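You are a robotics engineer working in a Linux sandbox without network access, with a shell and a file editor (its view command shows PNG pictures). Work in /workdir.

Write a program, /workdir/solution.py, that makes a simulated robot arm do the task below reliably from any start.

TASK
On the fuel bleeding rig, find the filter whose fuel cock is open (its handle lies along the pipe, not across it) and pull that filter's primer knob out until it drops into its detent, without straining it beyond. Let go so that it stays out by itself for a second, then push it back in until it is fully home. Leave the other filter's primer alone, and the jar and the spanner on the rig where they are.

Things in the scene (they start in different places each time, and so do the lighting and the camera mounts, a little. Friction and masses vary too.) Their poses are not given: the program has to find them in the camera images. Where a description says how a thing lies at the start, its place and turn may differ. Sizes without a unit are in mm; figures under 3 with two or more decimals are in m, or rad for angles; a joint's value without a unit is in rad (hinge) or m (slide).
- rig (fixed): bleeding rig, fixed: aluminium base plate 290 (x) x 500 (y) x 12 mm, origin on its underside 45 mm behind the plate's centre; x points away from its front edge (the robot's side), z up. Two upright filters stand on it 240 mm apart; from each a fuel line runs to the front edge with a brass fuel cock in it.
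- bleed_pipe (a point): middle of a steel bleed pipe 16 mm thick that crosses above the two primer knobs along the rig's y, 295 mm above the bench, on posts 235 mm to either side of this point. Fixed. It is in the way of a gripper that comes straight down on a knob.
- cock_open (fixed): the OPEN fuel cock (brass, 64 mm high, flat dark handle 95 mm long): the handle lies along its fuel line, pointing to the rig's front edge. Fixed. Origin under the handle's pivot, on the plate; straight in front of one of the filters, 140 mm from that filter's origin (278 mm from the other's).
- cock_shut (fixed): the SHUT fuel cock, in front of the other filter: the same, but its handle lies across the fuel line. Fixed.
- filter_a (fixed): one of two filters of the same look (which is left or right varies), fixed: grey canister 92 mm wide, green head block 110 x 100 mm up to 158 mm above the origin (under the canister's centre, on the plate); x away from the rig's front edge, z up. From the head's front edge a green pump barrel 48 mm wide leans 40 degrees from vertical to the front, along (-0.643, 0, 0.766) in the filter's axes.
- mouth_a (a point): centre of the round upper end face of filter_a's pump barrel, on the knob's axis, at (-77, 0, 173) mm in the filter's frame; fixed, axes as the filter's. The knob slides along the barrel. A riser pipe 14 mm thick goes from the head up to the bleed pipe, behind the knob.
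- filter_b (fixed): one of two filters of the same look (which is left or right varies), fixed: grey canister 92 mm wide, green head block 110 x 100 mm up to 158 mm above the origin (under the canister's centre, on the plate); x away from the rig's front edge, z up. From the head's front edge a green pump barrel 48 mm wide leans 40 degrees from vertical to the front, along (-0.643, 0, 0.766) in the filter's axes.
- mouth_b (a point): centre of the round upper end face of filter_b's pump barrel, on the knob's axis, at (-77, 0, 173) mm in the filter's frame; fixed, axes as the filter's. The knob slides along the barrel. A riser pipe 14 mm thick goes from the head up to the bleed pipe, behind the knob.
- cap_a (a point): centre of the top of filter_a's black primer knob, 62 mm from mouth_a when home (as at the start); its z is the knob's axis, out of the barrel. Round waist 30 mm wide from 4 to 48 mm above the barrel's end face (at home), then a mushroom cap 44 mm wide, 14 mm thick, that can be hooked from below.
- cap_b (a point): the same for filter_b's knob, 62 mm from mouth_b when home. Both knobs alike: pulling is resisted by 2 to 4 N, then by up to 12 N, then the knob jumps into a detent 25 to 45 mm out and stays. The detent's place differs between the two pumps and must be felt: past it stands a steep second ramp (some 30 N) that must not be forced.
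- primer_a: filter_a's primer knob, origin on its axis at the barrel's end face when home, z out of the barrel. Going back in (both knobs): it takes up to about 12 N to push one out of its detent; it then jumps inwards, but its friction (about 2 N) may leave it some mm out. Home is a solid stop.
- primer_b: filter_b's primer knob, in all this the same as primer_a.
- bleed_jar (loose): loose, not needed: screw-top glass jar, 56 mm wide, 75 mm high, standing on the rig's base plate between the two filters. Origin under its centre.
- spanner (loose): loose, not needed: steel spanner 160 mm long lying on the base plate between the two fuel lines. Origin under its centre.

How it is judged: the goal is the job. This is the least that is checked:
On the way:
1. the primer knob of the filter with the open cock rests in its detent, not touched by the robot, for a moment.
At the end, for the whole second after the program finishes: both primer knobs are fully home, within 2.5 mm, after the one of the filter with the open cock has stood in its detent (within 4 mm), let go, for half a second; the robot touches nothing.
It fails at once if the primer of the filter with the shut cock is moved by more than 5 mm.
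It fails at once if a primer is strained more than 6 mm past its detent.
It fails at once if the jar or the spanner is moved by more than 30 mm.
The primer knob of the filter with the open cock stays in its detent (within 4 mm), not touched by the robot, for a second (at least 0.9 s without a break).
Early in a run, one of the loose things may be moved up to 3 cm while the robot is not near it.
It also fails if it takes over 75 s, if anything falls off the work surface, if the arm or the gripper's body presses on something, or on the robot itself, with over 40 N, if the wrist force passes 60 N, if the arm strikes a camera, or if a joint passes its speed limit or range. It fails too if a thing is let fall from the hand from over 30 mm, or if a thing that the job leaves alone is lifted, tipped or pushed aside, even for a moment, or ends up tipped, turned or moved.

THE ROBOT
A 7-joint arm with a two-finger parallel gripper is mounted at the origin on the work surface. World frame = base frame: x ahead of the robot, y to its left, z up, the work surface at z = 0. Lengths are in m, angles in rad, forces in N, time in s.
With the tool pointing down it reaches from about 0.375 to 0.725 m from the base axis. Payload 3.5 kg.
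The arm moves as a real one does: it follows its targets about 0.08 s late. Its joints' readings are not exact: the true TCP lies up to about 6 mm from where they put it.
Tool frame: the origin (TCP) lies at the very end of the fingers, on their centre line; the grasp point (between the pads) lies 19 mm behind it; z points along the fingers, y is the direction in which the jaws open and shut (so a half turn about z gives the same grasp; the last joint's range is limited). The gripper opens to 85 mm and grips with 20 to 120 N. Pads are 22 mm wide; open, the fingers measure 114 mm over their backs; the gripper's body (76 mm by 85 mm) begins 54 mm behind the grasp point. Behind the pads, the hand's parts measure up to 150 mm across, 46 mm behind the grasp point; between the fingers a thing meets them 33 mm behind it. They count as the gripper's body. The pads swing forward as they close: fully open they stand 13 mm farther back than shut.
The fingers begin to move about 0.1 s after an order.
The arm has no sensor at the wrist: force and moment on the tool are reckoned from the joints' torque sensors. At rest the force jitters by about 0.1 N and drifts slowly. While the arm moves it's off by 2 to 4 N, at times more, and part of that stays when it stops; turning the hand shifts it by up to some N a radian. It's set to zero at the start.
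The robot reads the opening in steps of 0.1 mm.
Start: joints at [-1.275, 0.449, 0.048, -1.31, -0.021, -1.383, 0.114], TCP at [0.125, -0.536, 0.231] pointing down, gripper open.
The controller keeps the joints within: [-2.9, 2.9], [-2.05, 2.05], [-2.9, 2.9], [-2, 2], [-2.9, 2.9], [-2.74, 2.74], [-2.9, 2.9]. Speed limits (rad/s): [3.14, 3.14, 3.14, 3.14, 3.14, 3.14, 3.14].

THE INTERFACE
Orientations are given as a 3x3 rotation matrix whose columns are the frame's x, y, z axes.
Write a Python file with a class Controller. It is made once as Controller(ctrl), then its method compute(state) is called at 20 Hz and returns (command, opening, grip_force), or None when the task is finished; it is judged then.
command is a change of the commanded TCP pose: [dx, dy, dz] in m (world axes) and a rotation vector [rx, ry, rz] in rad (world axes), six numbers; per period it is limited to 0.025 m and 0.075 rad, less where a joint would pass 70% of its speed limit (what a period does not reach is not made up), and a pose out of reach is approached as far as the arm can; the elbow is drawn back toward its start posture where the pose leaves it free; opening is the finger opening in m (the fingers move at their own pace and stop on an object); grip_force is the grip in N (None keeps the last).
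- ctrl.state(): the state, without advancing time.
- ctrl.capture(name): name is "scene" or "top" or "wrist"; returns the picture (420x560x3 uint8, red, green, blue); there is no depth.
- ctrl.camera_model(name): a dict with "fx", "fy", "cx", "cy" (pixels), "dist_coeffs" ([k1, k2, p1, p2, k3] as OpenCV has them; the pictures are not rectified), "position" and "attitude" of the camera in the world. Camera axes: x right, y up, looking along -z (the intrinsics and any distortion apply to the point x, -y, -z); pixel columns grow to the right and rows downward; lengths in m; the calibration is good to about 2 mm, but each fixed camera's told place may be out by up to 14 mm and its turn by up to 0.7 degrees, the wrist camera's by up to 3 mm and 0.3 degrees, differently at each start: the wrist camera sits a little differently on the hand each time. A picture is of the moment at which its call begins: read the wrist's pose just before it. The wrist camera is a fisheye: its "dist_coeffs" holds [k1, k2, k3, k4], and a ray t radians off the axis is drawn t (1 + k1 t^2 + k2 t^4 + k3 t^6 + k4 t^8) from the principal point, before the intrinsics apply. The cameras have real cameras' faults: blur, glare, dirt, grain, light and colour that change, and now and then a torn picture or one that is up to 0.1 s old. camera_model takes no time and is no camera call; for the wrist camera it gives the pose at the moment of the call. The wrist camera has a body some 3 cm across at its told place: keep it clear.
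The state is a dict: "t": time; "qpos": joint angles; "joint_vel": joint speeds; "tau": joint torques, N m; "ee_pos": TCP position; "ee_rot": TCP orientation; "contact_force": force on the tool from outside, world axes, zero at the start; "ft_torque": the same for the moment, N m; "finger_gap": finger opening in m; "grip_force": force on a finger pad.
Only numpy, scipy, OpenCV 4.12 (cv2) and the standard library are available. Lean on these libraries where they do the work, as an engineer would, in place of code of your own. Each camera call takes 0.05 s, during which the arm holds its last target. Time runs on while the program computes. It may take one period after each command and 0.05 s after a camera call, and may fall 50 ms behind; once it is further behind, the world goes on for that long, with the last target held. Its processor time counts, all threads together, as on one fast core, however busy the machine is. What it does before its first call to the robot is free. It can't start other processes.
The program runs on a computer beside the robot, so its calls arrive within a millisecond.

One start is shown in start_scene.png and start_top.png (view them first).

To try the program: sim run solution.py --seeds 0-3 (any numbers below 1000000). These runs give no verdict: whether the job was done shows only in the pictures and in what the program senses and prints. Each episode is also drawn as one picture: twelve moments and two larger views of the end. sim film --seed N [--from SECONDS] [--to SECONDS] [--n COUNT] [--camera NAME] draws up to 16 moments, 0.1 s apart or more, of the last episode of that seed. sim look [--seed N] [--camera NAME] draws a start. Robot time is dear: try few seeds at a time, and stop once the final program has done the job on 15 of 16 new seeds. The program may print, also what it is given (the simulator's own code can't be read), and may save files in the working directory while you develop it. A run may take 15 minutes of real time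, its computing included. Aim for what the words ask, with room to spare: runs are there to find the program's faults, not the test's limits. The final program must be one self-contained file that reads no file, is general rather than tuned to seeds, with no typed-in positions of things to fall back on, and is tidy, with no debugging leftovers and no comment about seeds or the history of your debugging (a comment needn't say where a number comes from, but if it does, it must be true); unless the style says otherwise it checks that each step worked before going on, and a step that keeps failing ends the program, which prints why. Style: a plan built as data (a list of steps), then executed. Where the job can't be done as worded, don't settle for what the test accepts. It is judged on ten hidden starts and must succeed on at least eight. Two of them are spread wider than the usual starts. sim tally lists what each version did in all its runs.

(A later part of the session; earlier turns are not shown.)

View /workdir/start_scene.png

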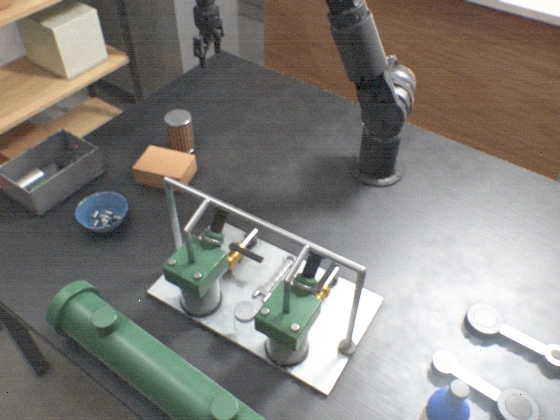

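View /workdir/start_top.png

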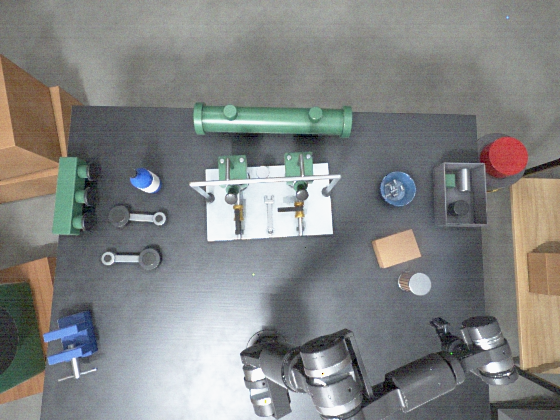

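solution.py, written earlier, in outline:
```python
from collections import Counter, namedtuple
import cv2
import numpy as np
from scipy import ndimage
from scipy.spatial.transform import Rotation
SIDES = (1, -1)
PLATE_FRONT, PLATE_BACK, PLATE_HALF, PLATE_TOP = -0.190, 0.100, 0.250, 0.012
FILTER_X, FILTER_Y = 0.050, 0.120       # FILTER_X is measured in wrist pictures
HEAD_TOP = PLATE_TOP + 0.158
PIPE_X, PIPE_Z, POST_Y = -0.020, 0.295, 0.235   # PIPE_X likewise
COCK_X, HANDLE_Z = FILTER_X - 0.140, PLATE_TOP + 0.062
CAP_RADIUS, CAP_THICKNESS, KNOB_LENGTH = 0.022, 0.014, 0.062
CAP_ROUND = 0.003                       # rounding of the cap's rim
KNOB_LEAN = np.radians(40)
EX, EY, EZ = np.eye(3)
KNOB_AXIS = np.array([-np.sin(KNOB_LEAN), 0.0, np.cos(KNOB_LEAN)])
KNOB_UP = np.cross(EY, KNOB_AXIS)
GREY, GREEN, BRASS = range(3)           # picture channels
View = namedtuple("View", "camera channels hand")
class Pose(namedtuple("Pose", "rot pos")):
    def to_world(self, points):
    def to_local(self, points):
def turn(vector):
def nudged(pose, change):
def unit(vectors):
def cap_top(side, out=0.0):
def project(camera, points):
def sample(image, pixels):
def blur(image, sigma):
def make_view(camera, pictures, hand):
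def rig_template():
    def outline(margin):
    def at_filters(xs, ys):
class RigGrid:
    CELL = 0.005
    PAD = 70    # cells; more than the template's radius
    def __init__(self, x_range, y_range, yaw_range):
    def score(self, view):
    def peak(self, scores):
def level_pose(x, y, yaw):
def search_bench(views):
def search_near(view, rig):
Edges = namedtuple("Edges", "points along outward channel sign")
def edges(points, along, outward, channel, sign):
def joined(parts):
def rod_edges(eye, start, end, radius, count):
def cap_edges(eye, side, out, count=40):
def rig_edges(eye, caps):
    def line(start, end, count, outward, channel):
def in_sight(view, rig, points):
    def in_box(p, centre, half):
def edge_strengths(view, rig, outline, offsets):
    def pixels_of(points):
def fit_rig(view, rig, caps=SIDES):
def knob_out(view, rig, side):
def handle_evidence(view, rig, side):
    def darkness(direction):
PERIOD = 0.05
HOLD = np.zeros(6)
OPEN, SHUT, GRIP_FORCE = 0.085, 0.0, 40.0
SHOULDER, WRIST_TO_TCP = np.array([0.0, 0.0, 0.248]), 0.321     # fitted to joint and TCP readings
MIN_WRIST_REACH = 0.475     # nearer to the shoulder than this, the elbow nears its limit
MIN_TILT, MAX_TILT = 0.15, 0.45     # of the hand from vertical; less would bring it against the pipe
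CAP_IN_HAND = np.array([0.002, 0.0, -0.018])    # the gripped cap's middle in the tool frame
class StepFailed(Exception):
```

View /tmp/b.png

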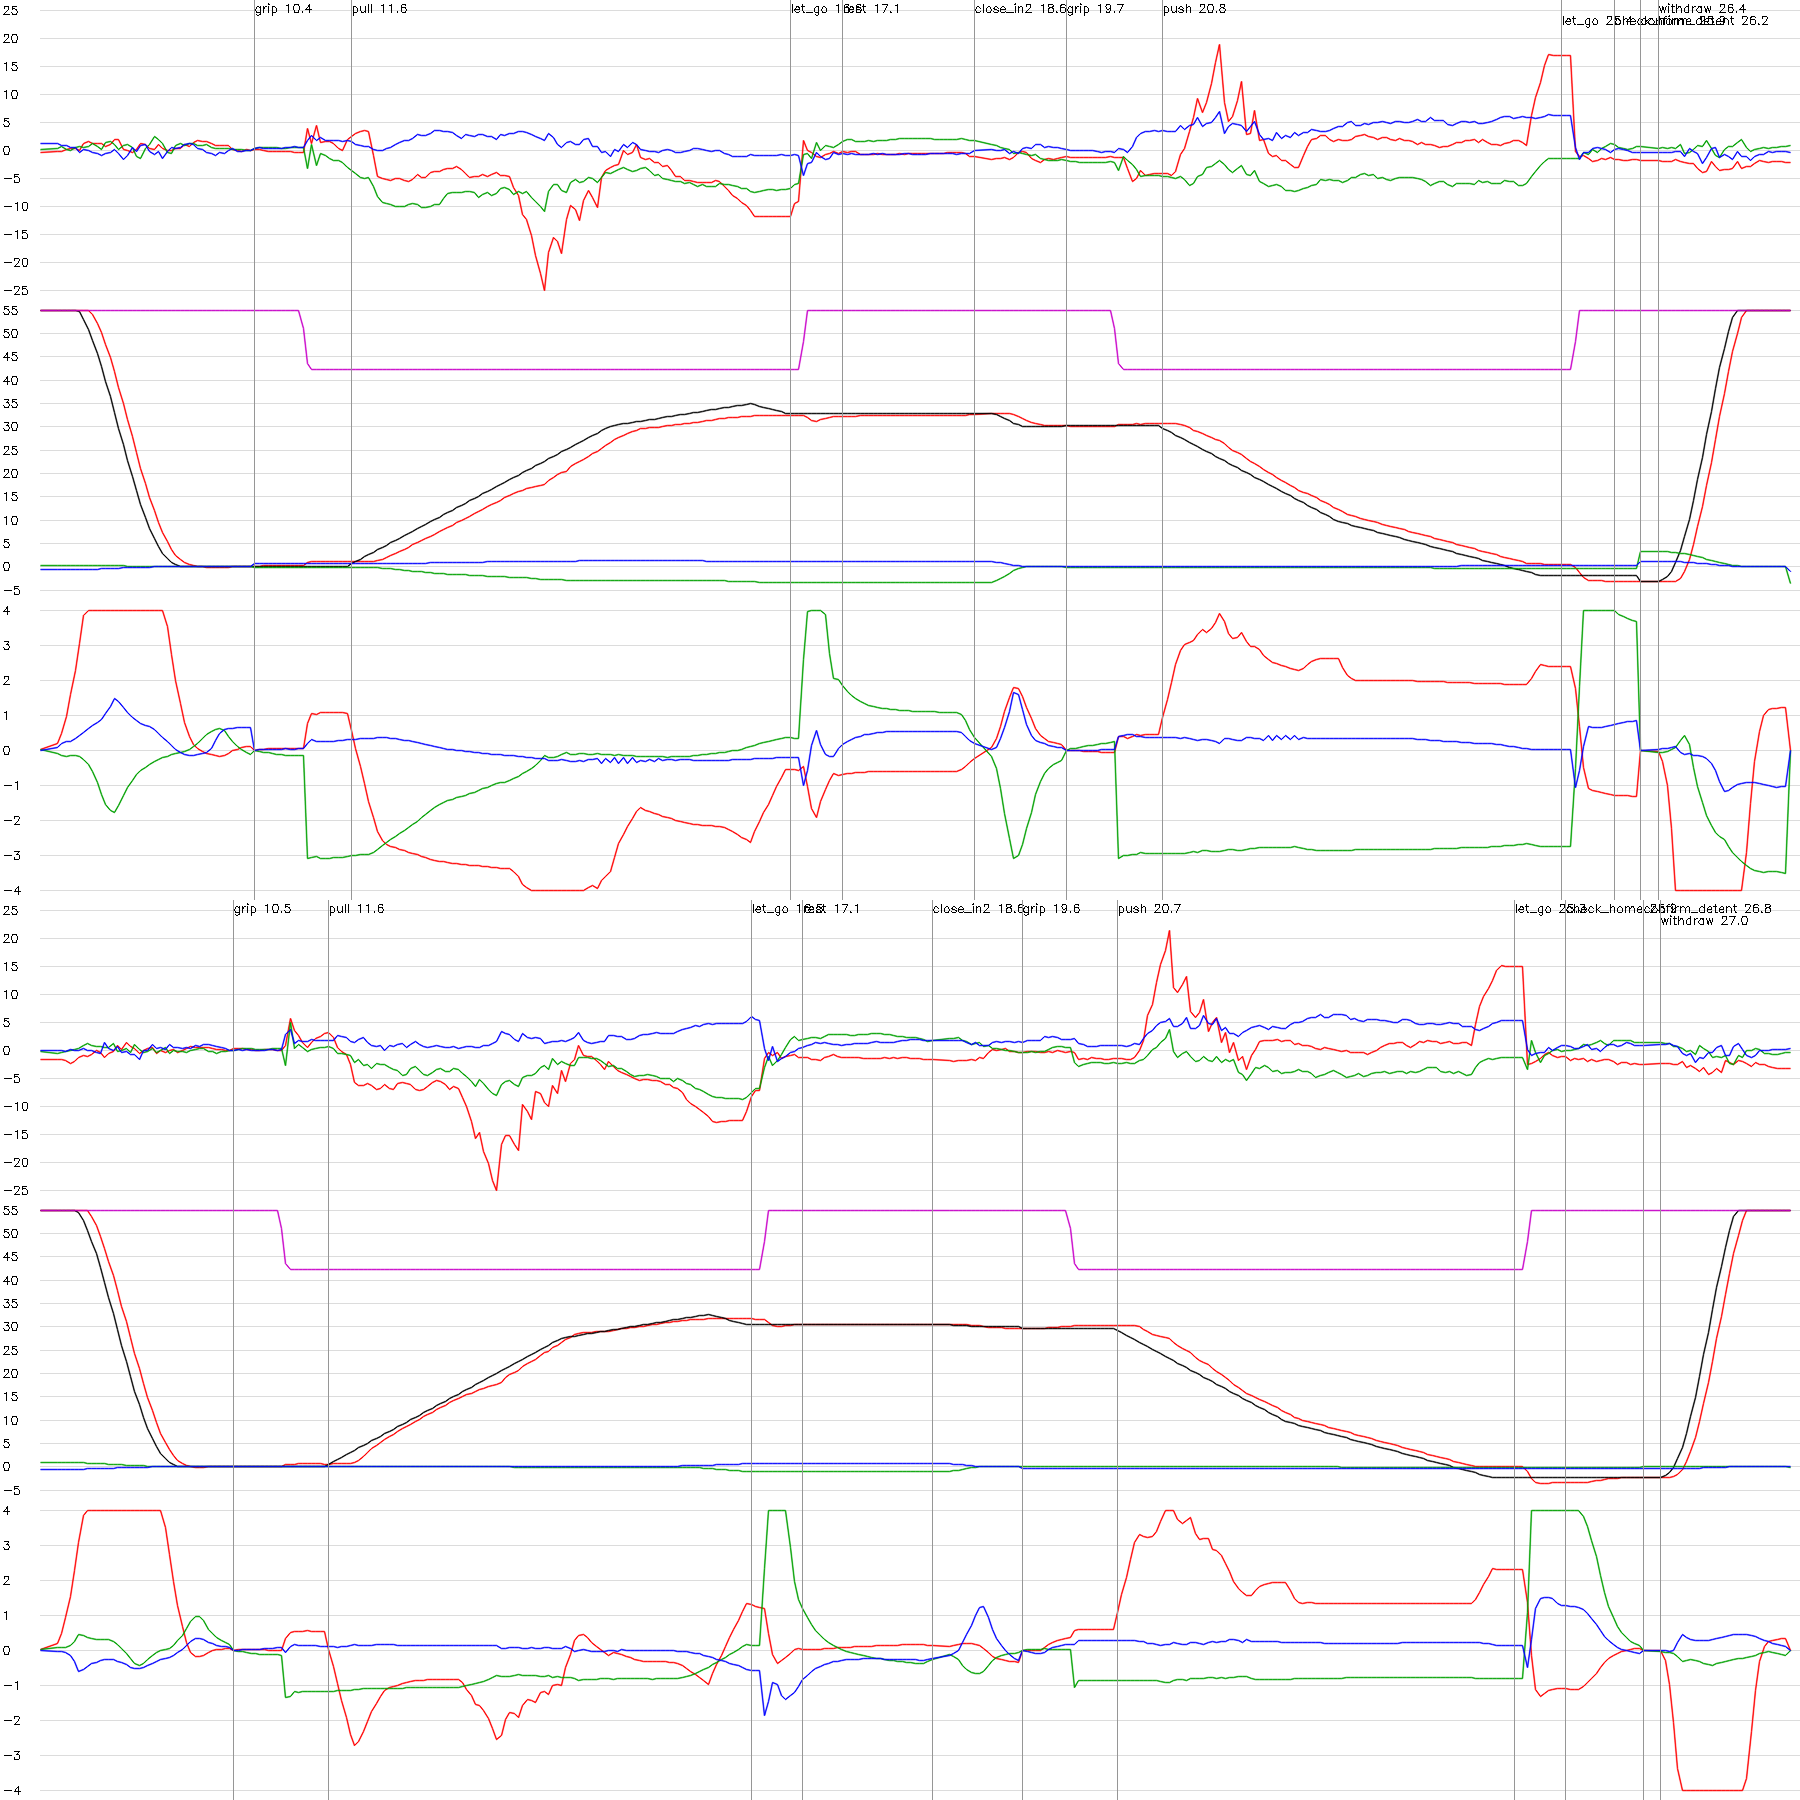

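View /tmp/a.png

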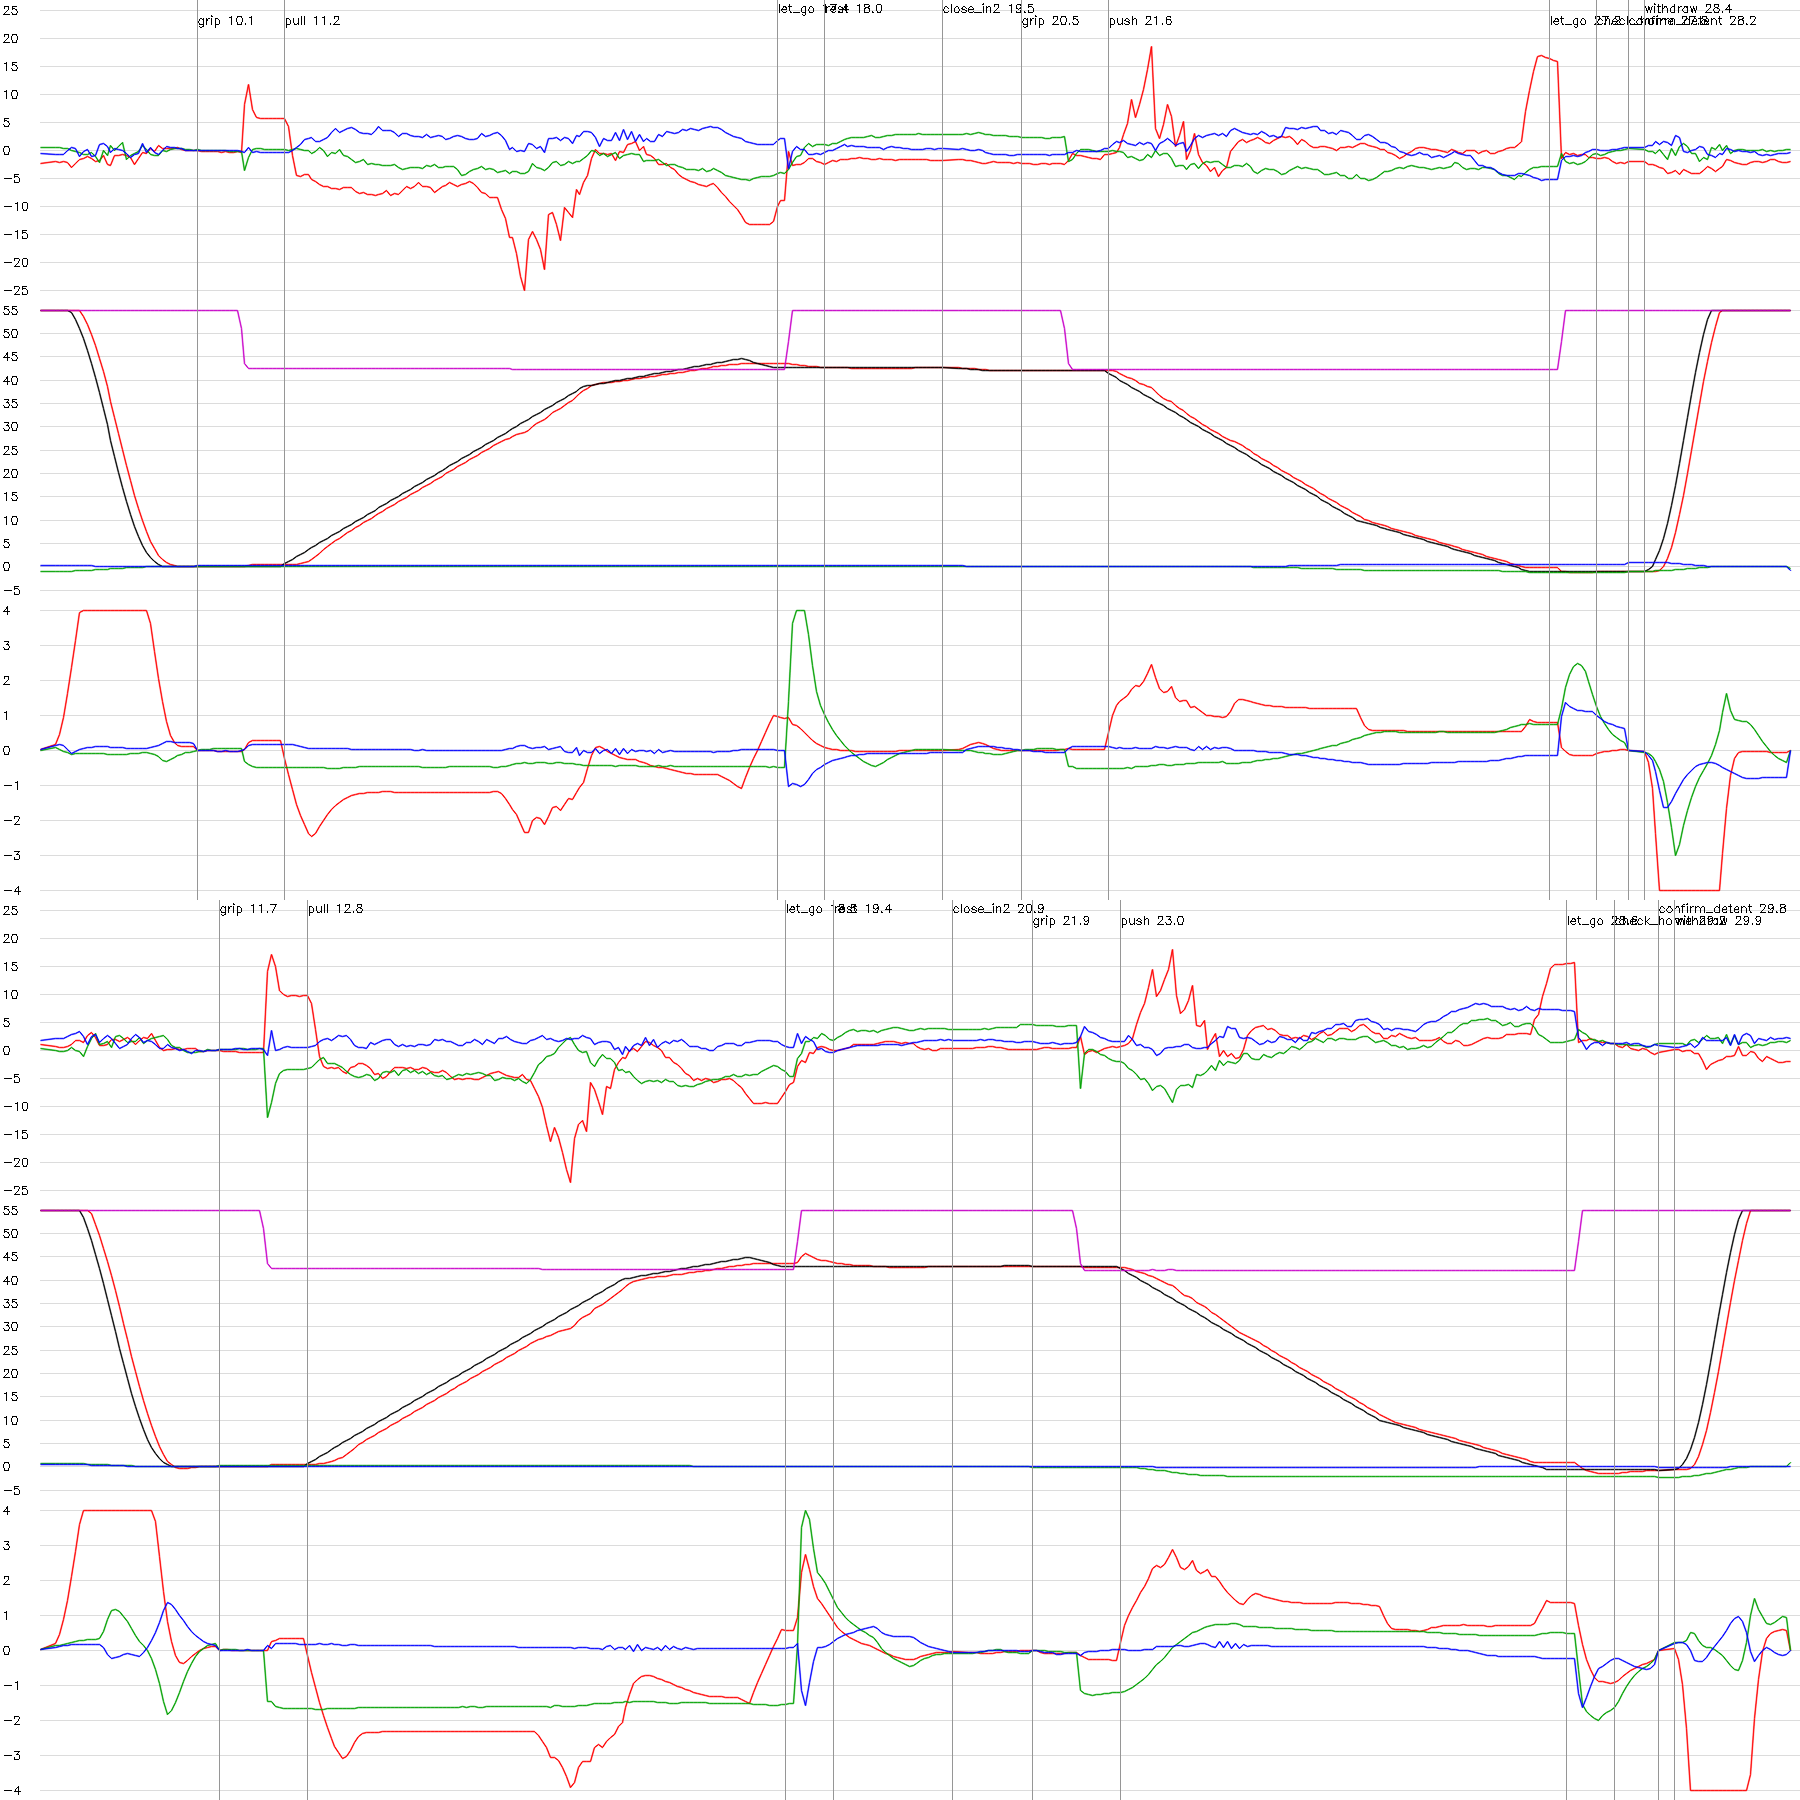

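```bash
cd /workdir; cat > dev/ov.py <<'E'
import sys; sys.path.insert(0,'.')
import solution as S, pickle, numpy as np, cv2
def overlay(v,im,rig,box=(130,280,180,390),k=3):
    im=np.clip(im*(230/np.percentile(im[105:315,140:420],97)),0,255)
    o=S.rig_edges(rig.to_local(v.camera['position']),S.SIDES); seen=S.in_sight(v,rig,o.points)
    I=cv2.resize(im[box[0]:box[1],box[2]:box[3],::-1].astype(np.uint8),None,fx=k,fy=k,interpolation=cv2.INTER_CUBIC)
    for p,s in zip(S.project(v.camera,rig.to_world(o.points)),seen):
        if s: cv2.circle(I,(int((p[0]-box[2]+.5)*k),int((p[1]-box[0]+.5)*k)),1,(0,0,255),-1)
    return I
if __name__=='__main__':
  rows=[]
  for f in sys.argv[1:]:
    log,shots,rig,side=pickle.load(open(f,'rb')); rig=S.Pose(*rig); row=[]
    for tag in('survey','rest','check_home'):
        c=[s for s in shots if s[0]==tag]
        if not c: row.append(np.zeros((450,630,3),np.uint8)); continue
        _,cam,p,h=c[0]; row.append(overlay(S.make_view(cam,p,S.Pose(*h)),np.median(p,0),rig))
    rows.append(np.hstack(row))
  cv2.imwrite('/tmp/a.png',np.vstack(rows))
E
python3 dev/ov.py data/r_*
```

View /tmp/a.png

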